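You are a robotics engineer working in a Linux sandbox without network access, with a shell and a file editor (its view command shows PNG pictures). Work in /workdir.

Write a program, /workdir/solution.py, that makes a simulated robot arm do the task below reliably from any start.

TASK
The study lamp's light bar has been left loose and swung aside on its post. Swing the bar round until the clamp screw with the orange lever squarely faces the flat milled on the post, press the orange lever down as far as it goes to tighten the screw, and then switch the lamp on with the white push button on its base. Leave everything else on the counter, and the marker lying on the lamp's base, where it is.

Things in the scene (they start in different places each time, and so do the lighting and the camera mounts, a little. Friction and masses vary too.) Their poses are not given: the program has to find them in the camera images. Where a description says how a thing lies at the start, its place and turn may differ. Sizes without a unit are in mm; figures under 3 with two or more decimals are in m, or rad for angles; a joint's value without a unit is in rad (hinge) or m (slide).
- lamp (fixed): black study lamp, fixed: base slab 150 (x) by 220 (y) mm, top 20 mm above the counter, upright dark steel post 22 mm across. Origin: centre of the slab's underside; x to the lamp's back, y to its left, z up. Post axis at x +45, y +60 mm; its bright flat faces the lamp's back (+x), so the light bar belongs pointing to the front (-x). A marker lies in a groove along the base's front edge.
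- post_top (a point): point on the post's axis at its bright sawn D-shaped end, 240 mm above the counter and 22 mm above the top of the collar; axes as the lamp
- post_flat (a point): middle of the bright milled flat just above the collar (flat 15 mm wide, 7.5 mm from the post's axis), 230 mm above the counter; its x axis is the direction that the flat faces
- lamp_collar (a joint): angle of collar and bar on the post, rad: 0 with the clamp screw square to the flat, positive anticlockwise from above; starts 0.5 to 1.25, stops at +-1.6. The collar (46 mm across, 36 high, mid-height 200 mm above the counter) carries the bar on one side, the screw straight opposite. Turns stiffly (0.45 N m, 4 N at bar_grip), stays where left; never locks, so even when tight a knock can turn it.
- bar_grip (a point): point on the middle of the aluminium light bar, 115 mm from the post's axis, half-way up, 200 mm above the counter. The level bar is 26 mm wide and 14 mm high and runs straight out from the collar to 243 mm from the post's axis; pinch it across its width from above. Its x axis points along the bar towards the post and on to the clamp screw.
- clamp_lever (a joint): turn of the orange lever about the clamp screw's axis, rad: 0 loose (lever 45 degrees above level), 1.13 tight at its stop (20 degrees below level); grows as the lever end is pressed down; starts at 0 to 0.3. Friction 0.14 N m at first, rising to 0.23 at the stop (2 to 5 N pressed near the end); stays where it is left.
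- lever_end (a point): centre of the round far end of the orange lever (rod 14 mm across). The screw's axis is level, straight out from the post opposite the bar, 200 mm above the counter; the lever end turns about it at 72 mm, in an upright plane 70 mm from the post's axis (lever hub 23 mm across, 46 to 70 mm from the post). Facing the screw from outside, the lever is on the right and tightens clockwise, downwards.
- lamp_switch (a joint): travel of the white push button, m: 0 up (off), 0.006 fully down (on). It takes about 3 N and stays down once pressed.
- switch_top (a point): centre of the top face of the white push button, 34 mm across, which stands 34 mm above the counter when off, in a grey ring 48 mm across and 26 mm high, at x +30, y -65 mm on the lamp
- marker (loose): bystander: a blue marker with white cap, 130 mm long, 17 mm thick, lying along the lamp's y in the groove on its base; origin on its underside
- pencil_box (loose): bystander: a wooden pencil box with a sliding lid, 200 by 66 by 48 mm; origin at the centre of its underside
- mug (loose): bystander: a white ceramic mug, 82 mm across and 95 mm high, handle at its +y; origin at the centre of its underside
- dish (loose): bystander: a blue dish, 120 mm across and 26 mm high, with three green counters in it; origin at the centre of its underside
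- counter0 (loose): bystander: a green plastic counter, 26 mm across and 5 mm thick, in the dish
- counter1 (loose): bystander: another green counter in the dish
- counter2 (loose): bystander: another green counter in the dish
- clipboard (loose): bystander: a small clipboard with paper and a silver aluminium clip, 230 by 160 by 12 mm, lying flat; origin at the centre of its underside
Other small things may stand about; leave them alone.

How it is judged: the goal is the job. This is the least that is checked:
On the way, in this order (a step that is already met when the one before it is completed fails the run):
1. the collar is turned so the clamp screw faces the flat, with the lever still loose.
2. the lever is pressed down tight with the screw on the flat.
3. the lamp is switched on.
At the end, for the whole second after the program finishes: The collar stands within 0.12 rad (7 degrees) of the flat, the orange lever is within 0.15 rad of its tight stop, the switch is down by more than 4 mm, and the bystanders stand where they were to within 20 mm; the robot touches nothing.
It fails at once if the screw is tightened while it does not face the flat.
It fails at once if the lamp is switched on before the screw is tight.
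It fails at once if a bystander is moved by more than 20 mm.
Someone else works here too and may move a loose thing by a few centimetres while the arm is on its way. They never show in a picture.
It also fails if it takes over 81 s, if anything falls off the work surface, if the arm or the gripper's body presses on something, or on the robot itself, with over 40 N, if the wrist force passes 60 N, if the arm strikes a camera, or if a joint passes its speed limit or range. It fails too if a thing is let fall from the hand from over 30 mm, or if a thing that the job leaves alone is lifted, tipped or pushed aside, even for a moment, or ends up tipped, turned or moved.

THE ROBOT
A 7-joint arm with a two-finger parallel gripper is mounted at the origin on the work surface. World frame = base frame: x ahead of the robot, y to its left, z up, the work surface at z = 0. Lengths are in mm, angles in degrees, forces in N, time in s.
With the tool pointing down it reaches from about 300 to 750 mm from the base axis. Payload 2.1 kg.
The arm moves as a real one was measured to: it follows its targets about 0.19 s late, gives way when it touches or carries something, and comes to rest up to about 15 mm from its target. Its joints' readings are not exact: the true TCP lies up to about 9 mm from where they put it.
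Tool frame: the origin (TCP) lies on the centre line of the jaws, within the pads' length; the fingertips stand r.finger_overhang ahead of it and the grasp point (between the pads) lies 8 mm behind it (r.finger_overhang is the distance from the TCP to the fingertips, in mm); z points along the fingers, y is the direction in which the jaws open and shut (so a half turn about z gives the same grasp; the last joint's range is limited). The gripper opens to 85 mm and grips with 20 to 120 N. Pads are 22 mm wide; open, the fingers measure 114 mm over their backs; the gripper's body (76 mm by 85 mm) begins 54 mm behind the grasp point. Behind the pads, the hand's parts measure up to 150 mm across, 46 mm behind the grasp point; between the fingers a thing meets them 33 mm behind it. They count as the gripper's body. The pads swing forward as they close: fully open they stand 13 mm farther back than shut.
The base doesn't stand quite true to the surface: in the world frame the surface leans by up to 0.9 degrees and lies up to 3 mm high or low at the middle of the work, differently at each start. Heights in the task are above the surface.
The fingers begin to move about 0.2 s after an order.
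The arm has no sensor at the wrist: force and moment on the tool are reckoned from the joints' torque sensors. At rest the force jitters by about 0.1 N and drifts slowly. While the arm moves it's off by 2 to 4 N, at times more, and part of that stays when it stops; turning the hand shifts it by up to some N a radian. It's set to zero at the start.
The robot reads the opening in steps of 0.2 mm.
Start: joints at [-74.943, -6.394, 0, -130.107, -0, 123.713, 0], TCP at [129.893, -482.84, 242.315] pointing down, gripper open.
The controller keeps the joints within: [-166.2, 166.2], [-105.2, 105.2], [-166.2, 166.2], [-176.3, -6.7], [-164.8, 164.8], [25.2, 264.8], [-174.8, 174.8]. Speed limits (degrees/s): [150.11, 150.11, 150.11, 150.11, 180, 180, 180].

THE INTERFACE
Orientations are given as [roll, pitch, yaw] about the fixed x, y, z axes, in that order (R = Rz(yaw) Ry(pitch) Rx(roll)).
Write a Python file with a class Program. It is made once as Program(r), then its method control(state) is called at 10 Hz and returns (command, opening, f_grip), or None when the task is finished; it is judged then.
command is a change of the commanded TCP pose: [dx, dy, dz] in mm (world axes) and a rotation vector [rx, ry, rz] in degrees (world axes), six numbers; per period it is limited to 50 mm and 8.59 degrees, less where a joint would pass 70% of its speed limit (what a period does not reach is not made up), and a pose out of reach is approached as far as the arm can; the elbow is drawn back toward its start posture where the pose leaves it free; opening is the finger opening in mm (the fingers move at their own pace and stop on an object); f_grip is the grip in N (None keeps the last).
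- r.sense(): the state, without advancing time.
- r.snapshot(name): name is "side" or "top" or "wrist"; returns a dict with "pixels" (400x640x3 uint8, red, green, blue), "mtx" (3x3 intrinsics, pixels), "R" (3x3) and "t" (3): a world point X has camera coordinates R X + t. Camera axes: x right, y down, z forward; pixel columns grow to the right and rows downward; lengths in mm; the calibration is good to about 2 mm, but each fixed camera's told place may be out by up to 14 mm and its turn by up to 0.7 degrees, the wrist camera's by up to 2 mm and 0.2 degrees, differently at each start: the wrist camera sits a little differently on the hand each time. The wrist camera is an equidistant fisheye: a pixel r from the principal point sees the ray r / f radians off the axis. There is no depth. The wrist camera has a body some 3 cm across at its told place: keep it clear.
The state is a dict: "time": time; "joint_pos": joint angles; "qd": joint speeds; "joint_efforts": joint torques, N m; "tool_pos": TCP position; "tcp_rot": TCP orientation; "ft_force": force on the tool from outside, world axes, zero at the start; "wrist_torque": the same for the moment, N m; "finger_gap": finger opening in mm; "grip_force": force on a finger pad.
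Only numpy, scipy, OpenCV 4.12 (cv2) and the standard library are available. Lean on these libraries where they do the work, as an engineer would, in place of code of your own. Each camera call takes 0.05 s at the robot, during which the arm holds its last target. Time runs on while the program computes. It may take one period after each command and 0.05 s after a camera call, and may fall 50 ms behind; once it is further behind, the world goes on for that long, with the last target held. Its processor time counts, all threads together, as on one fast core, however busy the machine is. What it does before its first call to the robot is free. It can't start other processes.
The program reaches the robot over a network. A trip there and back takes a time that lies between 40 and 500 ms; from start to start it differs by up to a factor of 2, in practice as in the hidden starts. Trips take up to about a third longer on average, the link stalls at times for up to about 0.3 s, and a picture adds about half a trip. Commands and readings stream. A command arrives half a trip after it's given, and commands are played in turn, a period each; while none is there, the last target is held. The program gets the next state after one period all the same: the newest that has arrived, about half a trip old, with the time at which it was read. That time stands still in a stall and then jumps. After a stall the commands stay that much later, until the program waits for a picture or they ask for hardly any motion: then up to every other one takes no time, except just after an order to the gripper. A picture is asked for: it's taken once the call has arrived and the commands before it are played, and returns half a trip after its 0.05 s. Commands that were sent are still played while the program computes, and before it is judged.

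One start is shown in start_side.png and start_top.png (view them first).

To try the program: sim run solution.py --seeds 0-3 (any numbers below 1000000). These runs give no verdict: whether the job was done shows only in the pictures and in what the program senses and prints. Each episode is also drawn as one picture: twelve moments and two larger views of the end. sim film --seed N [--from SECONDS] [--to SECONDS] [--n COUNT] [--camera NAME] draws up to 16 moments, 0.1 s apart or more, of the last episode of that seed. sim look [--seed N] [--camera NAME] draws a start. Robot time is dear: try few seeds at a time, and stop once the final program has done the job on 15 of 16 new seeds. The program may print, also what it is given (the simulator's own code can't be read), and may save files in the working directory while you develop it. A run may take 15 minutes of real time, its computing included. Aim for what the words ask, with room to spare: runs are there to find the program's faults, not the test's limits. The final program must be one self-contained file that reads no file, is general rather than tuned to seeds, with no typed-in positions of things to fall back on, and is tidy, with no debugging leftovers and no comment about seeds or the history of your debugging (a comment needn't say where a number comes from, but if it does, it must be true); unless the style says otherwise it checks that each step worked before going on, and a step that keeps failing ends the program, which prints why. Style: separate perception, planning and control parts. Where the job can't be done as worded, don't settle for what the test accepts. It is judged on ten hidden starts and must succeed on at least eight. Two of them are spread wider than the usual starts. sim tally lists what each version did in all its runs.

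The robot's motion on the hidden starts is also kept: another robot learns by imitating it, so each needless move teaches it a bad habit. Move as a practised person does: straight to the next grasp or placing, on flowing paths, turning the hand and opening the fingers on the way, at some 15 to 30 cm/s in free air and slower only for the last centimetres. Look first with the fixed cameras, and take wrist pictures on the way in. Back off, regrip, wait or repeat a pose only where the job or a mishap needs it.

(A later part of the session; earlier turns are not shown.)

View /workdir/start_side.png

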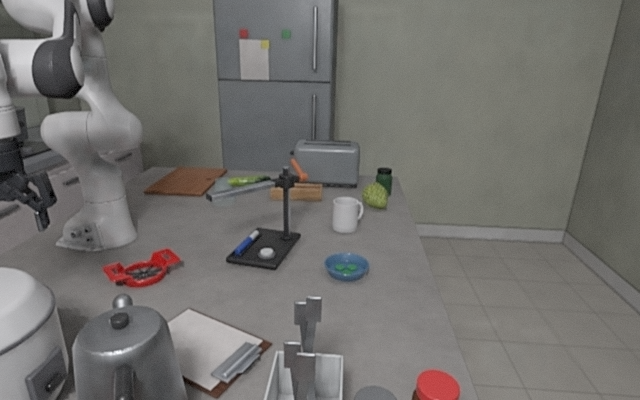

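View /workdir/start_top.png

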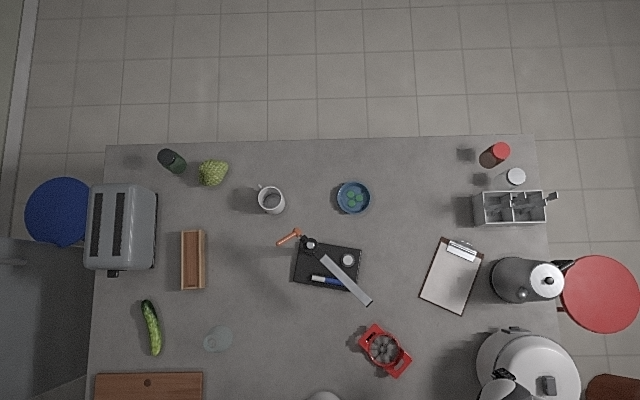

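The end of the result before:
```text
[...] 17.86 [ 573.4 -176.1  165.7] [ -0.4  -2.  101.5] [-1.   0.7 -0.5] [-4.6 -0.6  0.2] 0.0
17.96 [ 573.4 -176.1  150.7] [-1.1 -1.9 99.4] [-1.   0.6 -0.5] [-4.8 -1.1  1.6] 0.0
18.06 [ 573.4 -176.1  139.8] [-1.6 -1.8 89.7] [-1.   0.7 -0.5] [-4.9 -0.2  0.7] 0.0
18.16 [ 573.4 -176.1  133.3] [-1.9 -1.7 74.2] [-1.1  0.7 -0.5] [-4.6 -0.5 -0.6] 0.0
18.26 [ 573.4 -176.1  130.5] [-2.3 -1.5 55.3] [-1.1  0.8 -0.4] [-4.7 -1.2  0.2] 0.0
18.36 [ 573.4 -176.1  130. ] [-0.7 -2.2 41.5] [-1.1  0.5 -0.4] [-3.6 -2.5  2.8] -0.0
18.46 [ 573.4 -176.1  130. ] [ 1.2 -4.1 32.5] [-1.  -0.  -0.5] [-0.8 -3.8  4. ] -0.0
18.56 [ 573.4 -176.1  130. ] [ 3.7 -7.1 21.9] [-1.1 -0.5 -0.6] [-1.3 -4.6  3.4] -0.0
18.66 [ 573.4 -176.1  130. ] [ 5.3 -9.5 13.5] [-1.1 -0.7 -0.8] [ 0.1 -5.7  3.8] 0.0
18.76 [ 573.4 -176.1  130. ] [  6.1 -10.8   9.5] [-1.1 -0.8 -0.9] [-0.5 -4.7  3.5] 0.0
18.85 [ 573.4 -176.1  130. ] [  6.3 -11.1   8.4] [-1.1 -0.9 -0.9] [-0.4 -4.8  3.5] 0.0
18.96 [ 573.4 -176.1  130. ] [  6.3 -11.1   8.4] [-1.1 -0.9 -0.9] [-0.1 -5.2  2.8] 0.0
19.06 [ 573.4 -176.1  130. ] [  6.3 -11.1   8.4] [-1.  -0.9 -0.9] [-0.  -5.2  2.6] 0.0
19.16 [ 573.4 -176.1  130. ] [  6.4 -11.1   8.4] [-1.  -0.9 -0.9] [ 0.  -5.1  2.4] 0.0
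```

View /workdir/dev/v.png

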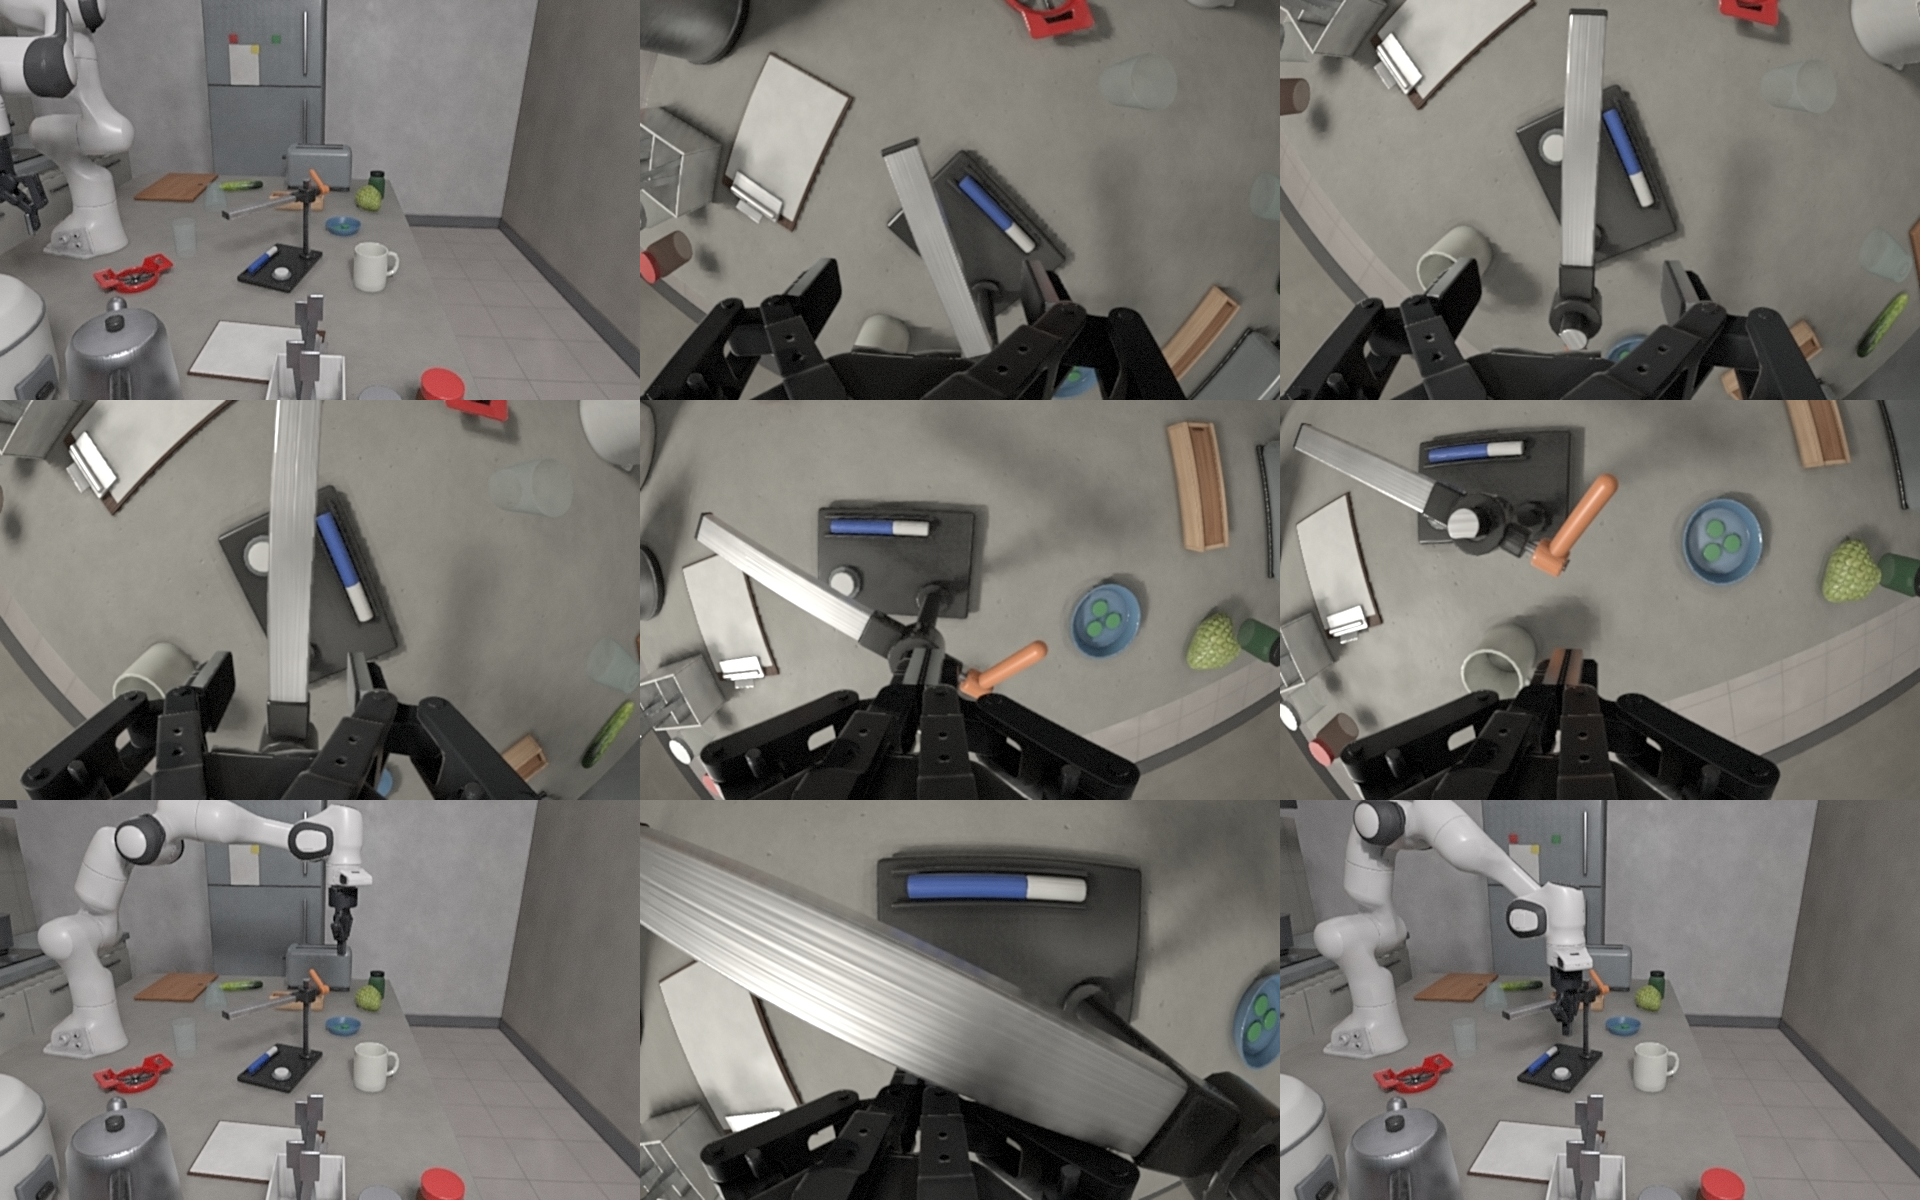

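```bash
cd /workdir; cat > dev/v2.py <<'E'
import pickle,glob,cv2,numpy as np
d=pickle.load(open(glob.glob('dev/data/p1_*')[0],'rb'))
S=d['shots']
a=cv2.resize(S[6]['pixels'][0:200,0:360,::-1],None,fx=4,fy=4,interpolation=cv2.INTER_CUBIC)
b=cv2.resize(np.rot90(S[3]['pixels'][0:360,220:420,::-1]).copy(),None,fx=4,fy=4,interpolation=cv2.INTER_CUBIC)
cv2.imwrite('dev/v.png',np.vstack([a,b]))
E
python3 dev/v2.py
```

View /workdir/dev/v.png

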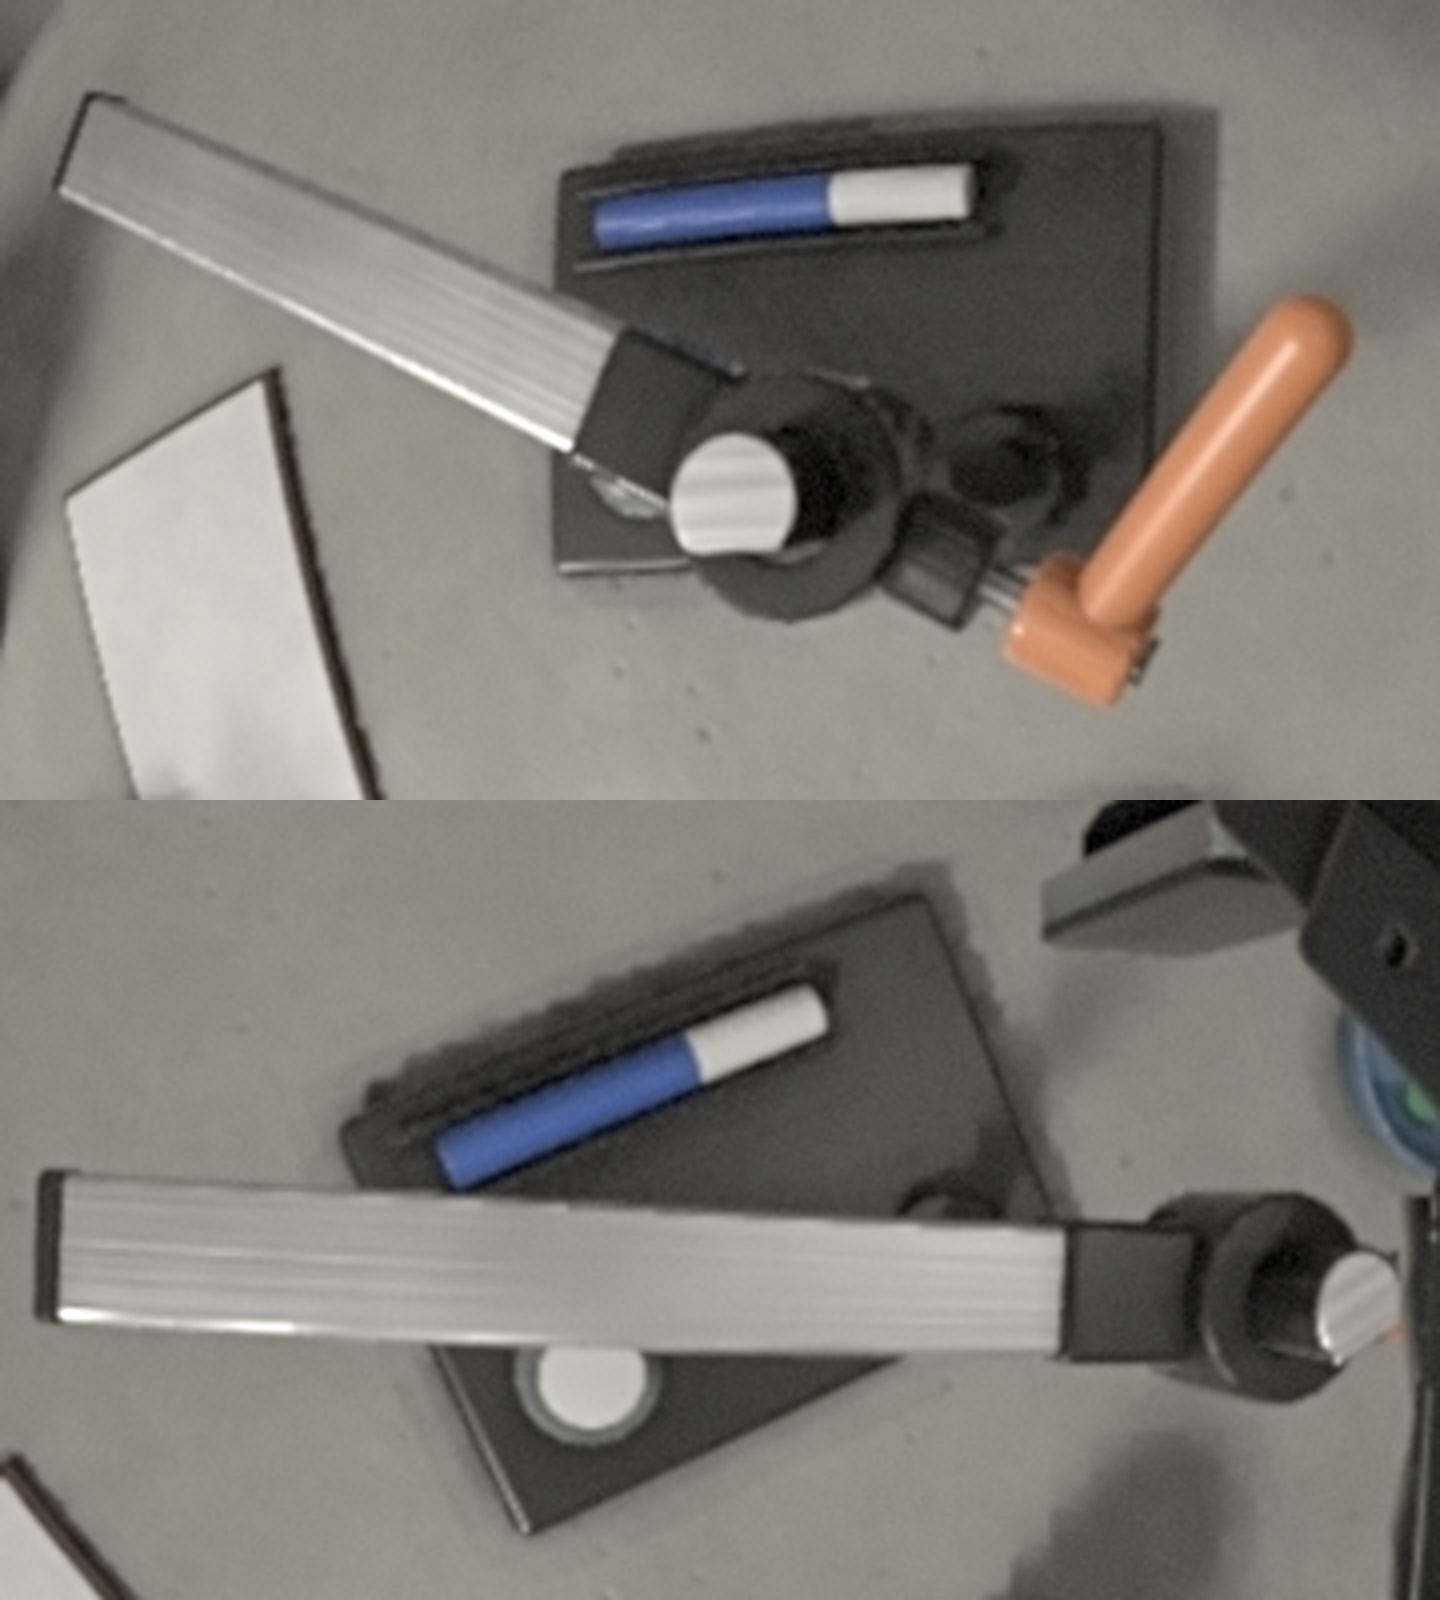

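```bash
cd /workdir; cat > dev/a_percep.py <<'E'
"""Align the study lamp's light bar, tighten its clamp lever and switch the lamp on.

Perception fits an outline model of the lamp to the camera pictures, planning turns the fitted
lamp into timed hand paths, and control plays them and checks each step.
Lengths are in mm, angles in rad, forces in N and times in s.
"""
from collections import namedtuple

import cv2
import numpy as np
from scipy.interpolate import BSpline, interp1d
from scipy.optimize import least_squares
from scipy.spatial.transform import Rotation

cv2.setNumThreads(1)

X, Y, Z = np.eye(3)


class StepFailed(Exception):
    """A step of the job cannot be completed; the message says why."""


# ------------------------------------------------------------------------------------------------
# The lamp. Its frames share one origin: the post's axis at the collar's mid-height.
# ------------------------------------------------------------------------------------------------

COLLAR_HEIGHT = 200.0
COLLAR_RADIUS, COLLAR_HALF_HEIGHT = 23.0, 18.0
SLAB_TOP = np.array([-45.0, -60.0, -180.0])
SLAB_HALF_X, SLAB_HALF_Y, SLAB_THICKNESS = 75.0, 110.0, 20.0
POST_RADIUS, POST_FLAT, POST_TOP = 11.0, 7.5, 40.0
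BAR_HALF_WIDTH, BAR_HALF_HEIGHT, BAR_GRIP = 13.0, 7.0, 115.0
BAR_ROOT, BAR_TIP = 50.0, 239.0  # the bright part, between the dark socket and the dark end cap
HUB_RADIUS, HUB_NEAR, HUB_FAR = 11.5, 46.0, 70.0
ROD_ROOT, ROD_END, ROD_RADIUS = np.array([60.0, 0.0, 0.0]), np.array([70.0, 72.0, 0.0]), 7.0
LEVER_LOOSE_SLOPE, LEVER_STOP = np.pi / 4, 1.13
BUTTON_TOP, BUTTON_RADIUS, BUTTON_TRAVEL = np.array([-15.0, -125.0, -166.0]), 17.0, 6.0
RING_TOP, RING_RADIUS, RING_HEIGHT = np.array([-15.0, -125.0, -174.0]), 24.0, 6.0

BASE, COLLAR, LEVER, BUTTON = range(4)


def turn(axis, angle):
    """Matrix of a rotation about a unit axis."""
    return cv2.Rodrigues(axis * float(angle))[0]


def unit(vectors):
    return vectors / (np.linalg.norm(vectors, axis=-1, keepdims=True) + 1e-12)


class Lamp(namedtuple("Lamp", "x y z tilt_x tilt_y yaw collar lever switch")):
    """The lamp's pose in the world and the values of its three joints."""

    @property
    def origin(self):
        return np.array([self.x, self.y, self.z])

    def frames(self):
        """Rotations and origins of the BASE, COLLAR, LEVER and BUTTON frames."""
        base = cv2.Rodrigues(np.array([self.tilt_x, self.tilt_y, 0.0]))[0] @ turn(Z, self.yaw)
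        collar = base @ turn(Z, self.collar)
        lever = collar @ turn(X, LEVER_LOOSE_SLOPE - self.lever)
        origins = np.tile(self.origin, (4, 1))
        origins[BUTTON] -= self.switch * base[:, 2]
        return np.array([base, collar, lever, base]), origins

    def to_world(self, frame, points):
        """World coordinates of points given in one frame, or each in a frame of its own."""
        rotations, origins = self.frames()
        return np.einsum("...ij,...j->...i", rotations[frame], points) + origins[frame]


# ------------------------------------------------------------------------------------------------
# Perception
# ------------------------------------------------------------------------------------------------

BRIGHT, DARK, ORANGE, BLUE = range(4)
MIN_EDGE_SLOPE = 0.025  # change of a shade per pixel

# Points on the lamp's outline, with the outline's direction there, a point on its inner side,
# the shade of that side and how far (pixels) the edge in a picture strays from the model.
Outline = namedtuple("Outline", "point tangent inside part frame shade noise")
# A fitted lamp, and for each part the share of its visible outline that the picture confirms.
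Sighting = namedtuple("Sighting", "lamp support")


class View:
    """A picture with its calibration. Giving the finger gap marks it as a wrist picture."""

    def __init__(self, shot, finger_gap=None):
        self.mtx, self.rot, self.shift = (np.asarray(shot[k], float) for k in ("mtx", "R", "t"))
        self.eye = -self.rot.T @ self.shift
        self.finger_gap = finger_gap
        pixels = cv2.GaussianBlur(np.asarray(shot["pixels"], np.float32), (0, 0), 0.7)
        red, green, blue = cv2.split(pixels)
        total = red + green + blue + 30.0
        bright = 2.0 * np.sqrt(total / np.median(total[::8, ::8]))
        orange = 2.0 * np.minimum(red - blue, 2.0 * (red - green)) / total
        self.shades = cv2.merge([bright, -bright, np.maximum(orange, 0.0), (blue - red) / total])

    def project(self, points):
        local = points @ self.rot.T + self.shift
        if self.finger_gap is None:
            scale = 1.0 / local[..., 2]
        else:
            off_axis = np.hypot(local[..., 0], local[..., 1]) + 1e-9
            scale = np.arctan2(off_axis, local[..., 2]) / off_axis
        return local[..., :2] * scale[..., None] * np.diag(self.mtx)[:2] + self.mtx[:2, 2]

    def sample(self, pixels, shade):
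        """Values on a grid of pixels, of one shade or of one shade per row."""
        values = cv2.remap(self.shades, pixels.astype(np.float32), None, cv2.INTER_LINEAR,
                           borderMode=cv2.BORDER_REPLICATE)
        return values[np.arange(len(values)), :, shade]

    def shows(self, pixels):
        """Which pixels lie in the picture and clear of the robot's own hand."""
        column, row = pixels.T
        height, width = self.shades.shape[:2]
        last_row = height - 4.0
        if self.finger_gap is not None:
            past_pad = np.abs(column - 289.0) - 1.1 * self.finger_gap
            last_row = np.where(past_pad < -14.0, 338.0, np.clip(215.0 + past_pad, 240.0, 282.0))
        return (column > 3.0) & (column < width - 4.0) & (row > 3.0) & (row < last_row)


def edge(part, frame, shade, noise, points, inside):
    """One smooth stretch of outline."""
    labels = (np.full(len(points), label) for label in (part, frame, shade, noise))
    return Outline(points, unit(np.gradient(points, axis=0)),
                   np.broadcast_to(inside, points.shape), *labels)


def arc(first, second, start, stop, count):
    """Unit vectors at angles from the first axis towards the second."""
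    angles = np.linspace(start, stop, count)[:, None]
    return np.cos(angles) * first + np.sin(angles) * second


def slab_edges(eye):
    sides = ((X * SLAB_HALF_X, Y * SLAB_HALF_Y), (Y * SLAB_HALF_Y, X * SLAB_HALF_X))
    for across, along in sides:
        for out in (across, -across):
            wall_seen = (eye - SLAB_TOP - out) @ out > 0.0
            middle = SLAB_TOP + out - wall_seen * SLAB_THICKNESS * Z
            points = np.linspace(middle - 0.92 * along, middle + 0.92 * along, 24)
            yield edge("slab", BASE, DARK, 1.0, points, points - 0.1 * out)


def drum_edges(part, frames, shade, noise, top, bottom, radius, eye):
    """An upright cylinder from above: the far half of its top rim, the near half of its foot."""
    away = unit((top - eye) * [1.0, 1.0, 0.0])
    half = radius * arc(away, np.cross(Z, away), -1.4, 1.4, 12)
    yield edge(part, frames[0], shade, noise, top + half, top)
    yield edge(part, frames[1], shade, 2.0 * noise, bottom - half, bottom)


def rod_edges(part, start, end, radius, eye, count, round_end):
    """The two flanks of an orange cylinder, and its round end if it has one."""
    axis = np.linspace(start, end, count)
    along = unit(end - start)
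    side = unit(np.cross(along, eye - end))
    for out in (side, -side):
        yield edge(part, LEVER, ORANGE, 0.7, axis + radius * out, axis)
    if round_end:
        ahead = unit(np.cross(eye - end, side))
        yield edge(part, LEVER, ORANGE, 0.7, end + radius * arc(ahead, side, -1.3, 1.3, 9), end)


def bar_edges():
    spine = np.linspace(-(BAR_ROOT + 4.0) * X, -(BAR_TIP - 4.0) * X, 30) + BAR_HALF_HEIGHT * Z
    for out in (Y, -Y):
        yield edge("bar", COLLAR, BRIGHT, 1.0, spine + BAR_HALF_WIDTH * out, spine)
    across = np.linspace(-Y, Y, 8) * 0.75 * BAR_HALF_WIDTH + BAR_HALF_HEIGHT * Z
    for distance, inside in ((BAR_ROOT, spine[0]), (BAR_TIP, spine[-1])):
        yield edge("bar", COLLAR, BRIGHT, 0.8, across - distance * X, inside)


def post_edges():
    corner = np.arccos(POST_FLAT / POST_RADIUS) + 0.2
    top = POST_TOP * Z
    rim = top + POST_RADIUS * arc(X, Y, corner, 2.0 * np.pi - corner, 16)
    yield edge("post", BASE, BRIGHT, 0.6, rim, top)
    yield edge("post", BASE, BRIGHT, 0.8, top + POST_FLAT * X + np.linspace(-5 * Y, 5 * Y, 4), top)


def hidden_by_lamp(lamp, eye, points, parts):
    """Which points lie behind another part of the lamp, each part taken as a chain of balls."""
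    chains = (("bar", COLLAR, -30.0 * X, -BAR_TIP * X, BAR_HALF_WIDTH + 4.0),
              ("collar", COLLAR, -8.0 * Z, 8.0 * Z, COLLAR_RADIUS + 3.0),
              ("post", BASE, SLAB_TOP[2] * Z, (POST_TOP - 4.0) * Z, POST_RADIUS + 2.0),
              ("hub", COLLAR, 28.0 * X, (HUB_FAR - 5.0) * X, HUB_RADIUS + 2.0),
              ("lever", LEVER, ROD_ROOT, ROD_END, ROD_RADIUS + 2.0))
    rays, ranges = unit(points - eye), np.linalg.norm(points - eye, axis=1)
    hidden = np.zeros(len(points), bool)
    for part, frame, start, end, radius in chains:
        balls = lamp.to_world(frame, np.linspace(start, end, 24)) - eye
        depth = rays @ balls.T
        crossed = ((balls ** 2).sum(axis=1) - depth ** 2 < radius ** 2) & (depth < ranges[:, None])
        hidden |= crossed.any(axis=1) & (parts != part)
    return hidden


def visible_outline(view, lamp):
    """The outline that the view should show, its pixels and its outward normals in the picture."""
    eyes = (view.eye - lamp.origin) @ lamp.frames()[0]
    collar_top = COLLAR_HALF_HEIGHT * Z
    rod_start = ROD_ROOT + 0.25 * (ROD_END - ROD_ROOT)
    edges = [*slab_edges(eyes[BASE]), *bar_edges(), *post_edges(),
             *drum_edges("collar", (BASE, BASE), DARK, 1.0, collar_top, -collar_top,
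                         COLLAR_RADIUS, eyes[BASE]),
             *drum_edges("button", (BUTTON, BASE), BRIGHT, 0.5, BUTTON_TOP, RING_TOP,
                         BUTTON_RADIUS, eyes[BASE]),
             *drum_edges("ring", (BASE, BASE), BRIGHT, 0.7, RING_TOP, RING_TOP - RING_HEIGHT * Z,
                         RING_RADIUS, eyes[BASE]),
             *rod_edges("hub", (HUB_NEAR + 3.0) * X, (HUB_FAR - 3.0) * X, HUB_RADIUS,
                        eyes[LEVER], 5, round_end=False),
             *rod_edges("lever", rod_start, ROD_END, ROD_RADIUS, eyes[LEVER], 12, round_end=True)]
    outline = Outline(*map(np.concatenate, zip(*edges)))
    points = lamp.to_world(outline.frame, outline.point)
    pixels = view.project(points)
    along = view.project(lamp.to_world(outline.frame, outline.point + outline.tangent)) - pixels
    outward = pixels - view.project(lamp.to_world(outline.frame, outline.inside))
    normals = unit(along[:, ::-1] * [1.0, -1.0])
    normals *= np.sign((normals * outward).sum(axis=1))[:, None]
    seen = view.shows(pixels) & ~hidden_by_lamp(lamp, view.eye, points, outline.part)
    if seen.sum() < 20:
        raise StepFailed("the lamp is out of the camera's sight")
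    return Outline(*(field[seen] for field in outline)), pixels[seen], normals[seen]


def match_edges(view, outline, pixels, normals, reach):
    """How far along each normal the picture's edge lies, and whether there is one within reach."""
    steps = np.arange(-reach - 1.0, reach + 1.1, 0.25)
    profile = view.sample(pixels[:, None] + steps[:, None] * normals[:, None], outline.shade)
    slope, steps = profile[:, :-4] - profile[:, 4:], steps[3:-3]
    is_peak = (slope[:, 1:-1] >= slope[:, :-2]) & (slope[:, 1:-1] >= slope[:, 2:])
    peaks = np.where(is_peak & (slope[:, 1:-1] > MIN_EDGE_SLOPE), slope[:, 1:-1], 0.0)
    merit = np.sqrt(peaks) * np.exp(-(steps / reach) ** 2)
    return steps[merit.argmax(axis=1)], peaks.any(axis=1)


def best_candidate(view, lamp, candidates, blur):
    """Of lamps close to the given one, the one whose outline has the most contrast."""
    outline, _, normals = visible_outline(view, lamp)
    pixels = view.project(np.stack([c.to_world(outline.frame, outline.point)
                                    for c in candidates], axis=1))
    step = blur * normals[:, None]
    contrast = view.sample(pixels - step, outline.shade) - view.sample(pixels + step, outline.shade)
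    return candidates[np.clip(contrast, -0.1, 0.3).sum(axis=0).argmax()]


def fit_lamp(view, lamp, spread, reaches):
    """Refine a lamp, known to within the spread, on edges sought ever closer to its outline."""
    prior, spread = np.array(lamp), np.array(spread)
    change = np.zeros(len(prior))

    def residuals(trial, frames, points, targets, gains):
        drawn = view.project(Lamp(*(prior + trial * spread)).to_world(frames, points))
        misses = ((drawn - targets) * gains).sum(axis=1)
        return np.concatenate([0.7 * np.sign(misses) * np.sqrt(np.log1p(misses ** 2)), trial])

    for reach in reaches:
        outline, pixels, normals = visible_outline(view, lamp)
        offsets, found = match_edges(view, outline, pixels, normals, reach)
        targets = pixels + offsets[:, None] * normals
        gains = normals * (found / (outline.noise * max(1.0, reach / 4.0)))[:, None]
        change = least_squares(residuals, change, max_nfev=4,
                               args=(outline.frame, outline.point, targets, gains)).x
        lamp = Lamp(*(prior + change * spread))

    outline, pixels, normals = visible_outline(view, lamp)
    found = match_edges(view, outline, pixels, normals, 2.0)[1]
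    return Sighting(lamp, {part: found[outline.part == part].mean() for part in set(outline.part)})


def find_slab(view):
    """Search the counter for a dark rectangle with the blue marker along its front edge."""
    cell, half = 6.0, 26
    xs, ys = np.arange(100.0, 980.0, cell), np.arange(-560.0, 560.0, cell)
    grid = np.stack(np.meshgrid(xs, ys, SLAB_THICKNESS, indexing="ij"), axis=-1)[:, :, 0]
    pixels = view.project(grid)
    dark = view.sample(pixels, DARK)
    dark = np.clip((dark - np.median(dark)) / 0.45, 0.0, 1.0)
    blue = np.clip(view.sample(pixels, BLUE) / 0.2, 0.0, 1.0)
    patch = cell * np.moveaxis(np.mgrid[-half:half + 1, -half:half + 1], 0, -1)

    def share(mask):
        return (mask / mask.sum()).astype(np.float32)

    matches = []
    for yaw in np.radians(np.arange(-90.0, 91.0, 6.0)):
        x, y = np.moveaxis(patch @ turn(Z, yaw)[:2, :2], -1, 0)
        beyond = np.maximum(np.abs(x) - SLAB_HALF_X, np.abs(y) - SLAB_HALF_Y)
        border = share(np.abs(beyond + 10.0) < 10.0) - share(np.abs(beyond - 10.0) < 10.0)
        marker = share((np.abs(x + 48.0) < 10.0) & (np.abs(y + 30.0) < 50.0))
        score = cv2.filter2D(dark, -1, border) + 0.3 * cv2.filter2D(blue, -1, marker)
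        _, peak, _, (column, row) = cv2.minMaxLoc(score)
        matches.append((peak, yaw, row, column))
    _, yaw, row, column = max(matches)
    origin = grid[row, column] - turn(Z, yaw) @ SLAB_TOP
    return Lamp(*origin, tilt_x=0.0, tilt_y=0.0, yaw=yaw, collar=0.0, lever=0.15, switch=0.0)


def find_bar(view, lamp):
    """Turn the model's collar to where a bright strip lies opposite something orange."""
    spine = np.linspace(-65.0 * X, -230.0 * X, 20) + BAR_HALF_HEIGHT * Z
    candidates = [lamp._replace(collar=angle) for angle in np.arange(-1.6, 1.61, 0.025)]

    def shade_along(frame, points, shade):
        return view.sample(view.project(np.array([c.to_world(frame, points)
                                                  for c in candidates])), shade)

    left, middle, right = (shade_along(COLLAR, spine + y * Y, BRIGHT) for y in (22.0, 0.0, -22.0))
    strip = np.clip(middle - np.maximum(left, right), 0.0, 0.4).mean(axis=1)
    orange = np.minimum(shade_along(LEVER, np.linspace(ROD_ROOT, ROD_END, 8), ORANGE), 0.3)
    return candidates[(strip + orange.mean(axis=1)).argmax()]


def locate_from_above(view):
    """Find the lamp in the fixed top camera's picture."""
    spread = Lamp(x=8.0, y=8.0, z=5.0, tilt_x=0.01, tilt_y=0.01, yaw=0.08,
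                  collar=0.1, lever=0.08, switch=0.01)
    return fit_lamp(view, find_bar(view, find_slab(view)), spread, (4.0, 3.0, 2.0))


def locate_from_wrist(view, lamp):
    """Find the lamp in a wrist picture, when its place is only known to a few centimetres."""
    shifts = np.arange(-40.0, 41.0, 5.0)
    candidates = [lamp._replace(x=lamp.x + dx, y=lamp.y + dy) for dx in shifts for dy in shifts]
    spread = Lamp(x=8.0, y=8.0, z=8.0, tilt_x=0.012, tilt_y=0.012, yaw=0.05,
                  collar=0.08, lever=0.05, switch=0.01)
    return fit_lamp(view, best_candidate(view, lamp, candidates, 5.0), spread, (9.0, 5.0, 3.0, 2.0))


def track_from_wrist(view, lamp, moved=None):
    """Update a well-known lamp; the joint named as moved is searched over its whole range."""
    spread = Lamp(x=3.0, y=3.0, z=2.0, tilt_x=0.006, tilt_y=0.006, yaw=0.01,
                  collar=0.05, lever=0.1, switch=0.01)
    if moved == "switch":
        lamp, spread = lamp._replace(switch=BUTTON_TRAVEL / 2.0), spread._replace(switch=6.0)
    elif moved is not None:
        values = {"collar": lamp.collar + np.linspace(-0.5, 0.5, 51),
                  "lever": np.linspace(0.0, LEVER_STOP, 30)}[moved]
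        lamp = best_candidate(view, lamp, [lamp._replace(**{moved: v}) for v in values], 4.0)
    return fit_lamp(view, lamp, spread, (8.0, 4.0, 2.0))
E
cat > dev/viz.py <<'E'
import numpy as np,cv2
np.set_printoptions(suppress=True,precision=3,linewidth=200)
def draw(M,shot,view,lamp,k=2,crop=None):
    im=cv2.resize(np.ascontiguousarray(shot['pixels'][...,::-1]),None,fx=k,fy=k,interpolation=cv2.INTER_CUBIC)
    o,p,n=M.visible_outline(view,lamp); off,f=M.match_edges(view,o,p,n,2.)
    for q,ok in zip(p,f): cv2.circle(im,tuple(np.round(((q+.5)*k-.5)*8).astype(int)),10,(0,255,0) if ok else (0,0,255),-1,cv2.LINE_AA,3)
    if crop:
        c=(p.min(0)+p.max(0))/2*k; im=cv2.getRectSubPix(im,crop,tuple(np.round(c)))
    return im
def fmt(s):
    l=s.lamp
    return '%.1f %.1f %.1f tilt %.2f %.2f yaw %.2f col %.2f lev %.3f sw %.1f | '%(l.x,l.y,l.z,*np.degrees([l.tilt_x,l.tilt_y,l.yaw,l.collar]),l.lever,l.switch)+' '.join('%s %.2f'%(k[:4],v) for k,v in sorted(s.support.items()))
def tile(ims,n):
    ims=ims+[ims[0]*0]*(-len(ims)%n)
    return np.vstack([np.hstack(ims[i:i+n]) for i in range(0,len(ims),n)])
E
cat > dev/t1.py <<'E'
import sys,pickle,glob,time; sys.path.insert(0,'dev')
import a_percep as M; from viz import *
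d=pickle.load(open(glob.glob('dev/data/p1_*')[0],'rb')); S=d['shots']
t=time.process_time(); s=M.locate_from_above(M.View(S[0])); print(fmt(s),time.process_time()-t)
l0=l=s.lamp; ims=[]
for i in(2,3,4,5,6):
    t=time.process_time(); v=M.View(S[i],S[i]['state']['finger_gap'])
    s=M.locate_from_wrist(v,l0); print(i,fmt(s),time.process_time()-t); l=s.lamp
    if i!=2: ims.append(draw(M,S[i],v,l,2.5,(1000,900)))
cv2.imwrite('dev/v.png',tile(ims,2))
ims=[]
for k in range(24):
    sh=dict(S[0]); sh['pixels']=cv2.imread(f'dev/looks/top_{k}.png')[...,::-1].copy()
    v=M.View(sh); s=M.locate_from_above(v); print(k,fmt(s)); ims.append(draw(M,sh,v,s.lamp,2.5,(320,300)))
cv2.imwrite('dev/v2.png',tile(ims,6))
E
export OPENBLAS_NUM_THREADS=1; python3 dev/t1.py
```

View /workdir/dev/v.png

```text
627.7 -69.6 201.9 tilt 0.63 0.27 yaw -19.83 col 64.20 lev 0.231 sw -0.0 | bar 0.95 butt 1.00 coll 0.85 hub 1.00 leve 1.00 post 1.00 ring 1.00 slab 0.99 0.14428998599999993
2 624.7 -79.7 189.1 tilt 0.02 -0.11 yaw -19.05 col 63.61 lev 0.231 sw -0.0 | bar 1.00 slab 1.00 0.06599628599999996
3 622.2 -78.1 199.4 tilt 1.46 0.99 yaw -17.16 col 62.01 lev 0.231 sw -0.0 | bar 0.96 butt 0.45 coll 0.44 post 1.00 ring 0.91 slab 0.90 0.06530143100000008
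4 623.3 -77.9 199.7 tilt 1.73 1.16 yaw -17.41 col 61.77 lev 0.231 sw -0.0 | bar 0.88 butt 0.50 coll 1.00 ring 0.90 slab 0.89 0.06390948200000002
5 625.9 -82.8 199.1 tilt -0.37 0.23 yaw -18.90 col 63.31 lev 0.270 sw -0.0 | bar 1.00 butt 1.00 coll 1.00 leve 1.00 ring 1.00 slab 0.94 0.06177581200000004
6 624.3 -83.8 197.5 tilt -0.21 0.86 yaw -18.98 col 63.51 lev 0.280 sw -0.0 | bar 1.00 coll 0.71 hub 1.00 leve 1.00 post 1.00 ring 0.67 slab 0.92 0.067716196
0 627.7 -69.6 202.2 tilt 0.59 0.32 yaw -19.97 col 64.28 lev 0.239 sw -0.0 | bar 0.95 butt 1.00 coll 0.85 hub 1.00 leve 1.00 post 1.00 ring 1.00 slab 0.99
1 584.4 210.7 187.6 tilt 0.41 0.52 yaw 30.25 col 42.32 lev 0.096 sw -0.0 | bar 1.00 butt 1.00 coll 0.94 hub 1.00 leve 1.00 post 1.00 ring 0.92 slab 1.00
2 613.5 69.7 191.0 tilt 0.95 -0.09 yaw -9.74 col 55.76 lev 0.205 sw -0.0 | bar 1.00 butt 1.00 coll 0.95 hub 1.00 leve 1.00 post 1.00 ring 0.96 slab 1.00
3 599.6 23.5 189.0 tilt 0.22 -1.01 yaw 21.43 col 32.64 lev 0.157 sw -0.0 | bar 1.00 butt 1.00 coll 0.95 hub 1.00 leve 1.00 post 1.00 ring 0.92 slab 1.00
4 671.5 55.0 192.4 tilt 0.37 0.67 yaw -25.92 col 54.62 lev 0.085 sw -0.0 | bar 0.99 butt 1.00 coll 0.78 hub 1.00 leve 1.00 post 1.00 ring 0.83 slab 1.00
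5 609.2 145.7 195.3 tilt 1.21 0.06 yaw -13.10 col 31.33 lev 0.163 sw -0.0 | bar 0.99 butt 1.00 coll 1.00 hub 1.00 leve 1.00 post 1.00 ring 1.00 slab 1.00
6 552.4 84.0 193.7 tilt 0.48 -0.47 yaw -16.16 col 71.20 lev 0.192 sw -0.0 | bar 1.00 butt 1.00 coll 0.89 hub 1.00 leve 1.00 post 1.00 ring 0.92 slab 1.00
7 547.4 183.5 196.0 tilt -0.18 0.82 yaw -1.54 col 42.07 lev 0.243 sw -0.0 | bar 1.00 butt 1.00 coll 0.74 hub 1.00 leve 1.00 post 1.00 ring 0.79 slab 1.00
8 646.0 196.9 195.9 tilt 1.90 -0.58 yaw 35.61 col 65.69 lev 0.134 sw -0.0 | bar 0.99 butt 1.00 coll 0.85 hub 1.00 leve 1.00 post 1.00 ring 1.00 slab 1.00
9 644.9 -97.0 197.6 tilt 1.13 0.26 yaw 22.59 col 59.79 lev 0.153 sw -0.0 | bar 0.97 butt 1.00 coll 0.90 hub 1.00 leve 1.00 post 1.00 ring 0.82 slab 1.00
10 631.4 -38.4 194.7 tilt 0.17 -0.89 yaw -13.70 col 51.14 lev 0.168 sw -0.0 | bar 1.00 butt 1.00 coll 0.79 hub 1.00 leve 0.61 post 0.85 ring 0.79 slab 0.99
11 555.6 116.1 188.7 tilt 0.54 -0.19 yaw -0.08 col 36.60 lev 0.259 sw -0.0 | bar 0.95 butt 1.00 coll 0.95 hub 1.00 leve 1.00 post 1.00 ring 0.79 slab 1.00
12 541.7 33.2 190.1 tilt 1.18 -0.45 yaw -10.77 col 44.55 lev 0.074 sw -0.0 | bar 1.00 butt 1.00 coll 1.00 hub 1.00 leve 1.00 post 1.00 ring 0.83 slab 1.00
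13 517.6 238.8 190.7 tilt 0.40 -0.88 yaw 26.11 col 59.54 lev 0.199 sw 0.0 | bar 1.00 butt 1.00 coll 0.89 hub 1.00 leve 1.00 post 1.00 ring 1.00 slab 1.00
14 553.9 -73.6 191.2 tilt 0.77 -1.33 yaw -11.99 col 56.12 lev 0.170 sw -0.0 | bar 1.00 butt 1.00 coll 0.81 hub 1.00 leve 1.00 post 1.00 ring 0.90 slab 0.97
15 607.1 52.3 190.7 tilt 0.57 -0.37 yaw -3.72 col 53.34 lev 0.077 sw -0.0 | bar 1.00 butt 1.00 coll 0.79 hub 1.00 leve 1.00 post 1.00 ring 1.00 slab 1.00
16 613.1 -115.7 190.7 tilt -0.73 0.36 yaw 3.38 col 54.92 lev 0.048 sw -0.0 | bar 0.97 butt 1.00 coll 0.90 hub 1.00 leve 1.00 post 1.00 ring 0.80 slab 1.00
17 657.5 -72.0 197.7 tilt 0.80 -1.07 yaw -22.94 col 37.97 lev 0.117 sw -0.0 | bar 1.00 butt 1.00 coll 0.95 hub 1.00 leve 1.00 post 1.00 ring 0.67 slab 0.99
18 675.8 77.3 188.5 tilt -0.21 -0.97 yaw -26.64 col 69.51 lev 0.200 sw -0.0 | bar 0.99 butt 1.00 coll 0.95 hub 1.00 leve 1.00 post 1.00 ring 1.00 slab 1.00
19 613.5 72.3 194.0 tilt 0.95 -0.39 yaw -39.71 col 42.58 lev 0.186 sw -0.0 | bar 0.97 butt 1.00 coll 0.95 hub 1.00 leve 1.00 post 1.00 ring 0.79 slab 1.00
20 590.9 -15.5 202.8 tilt 0.77 0.03 yaw 5.49 col 49.10 lev 0.150 sw -0.0 | bar 0.89 butt 0.75 coll 0.60 hub 0.29 leve 0.00 post 0.60 ring 0.62 slab 1.00
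21 582.3 119.7 197.6 tilt 1.51 -0.04 yaw -19.20 col 56.84 lev 0.241 sw -0.0 | bar 0.99 butt 1.00 coll 0.74 hub 1.00 leve 1.00 post 1.00 ring 0.88 slab 1.00
22 608.9 90.1 201.7 tilt -0.40 0.57 yaw 23.89 col 48.76 lev 0.248 sw -0.0 | bar 1.00 butt 1.00 coll 0.89 hub 1.00 leve 1.00 post 1.00 ring 0.71 slab 1.00
23 659.1 -36.3 188.9 tilt 0.34 -0.89 yaw -3.20 col 56.86 lev 0.227 sw -0.0 | bar 1.00 butt 1.00 coll 0.90 hub 1.00 leve 0.88 post 1.00 ring 0.93 slab 1.00
```

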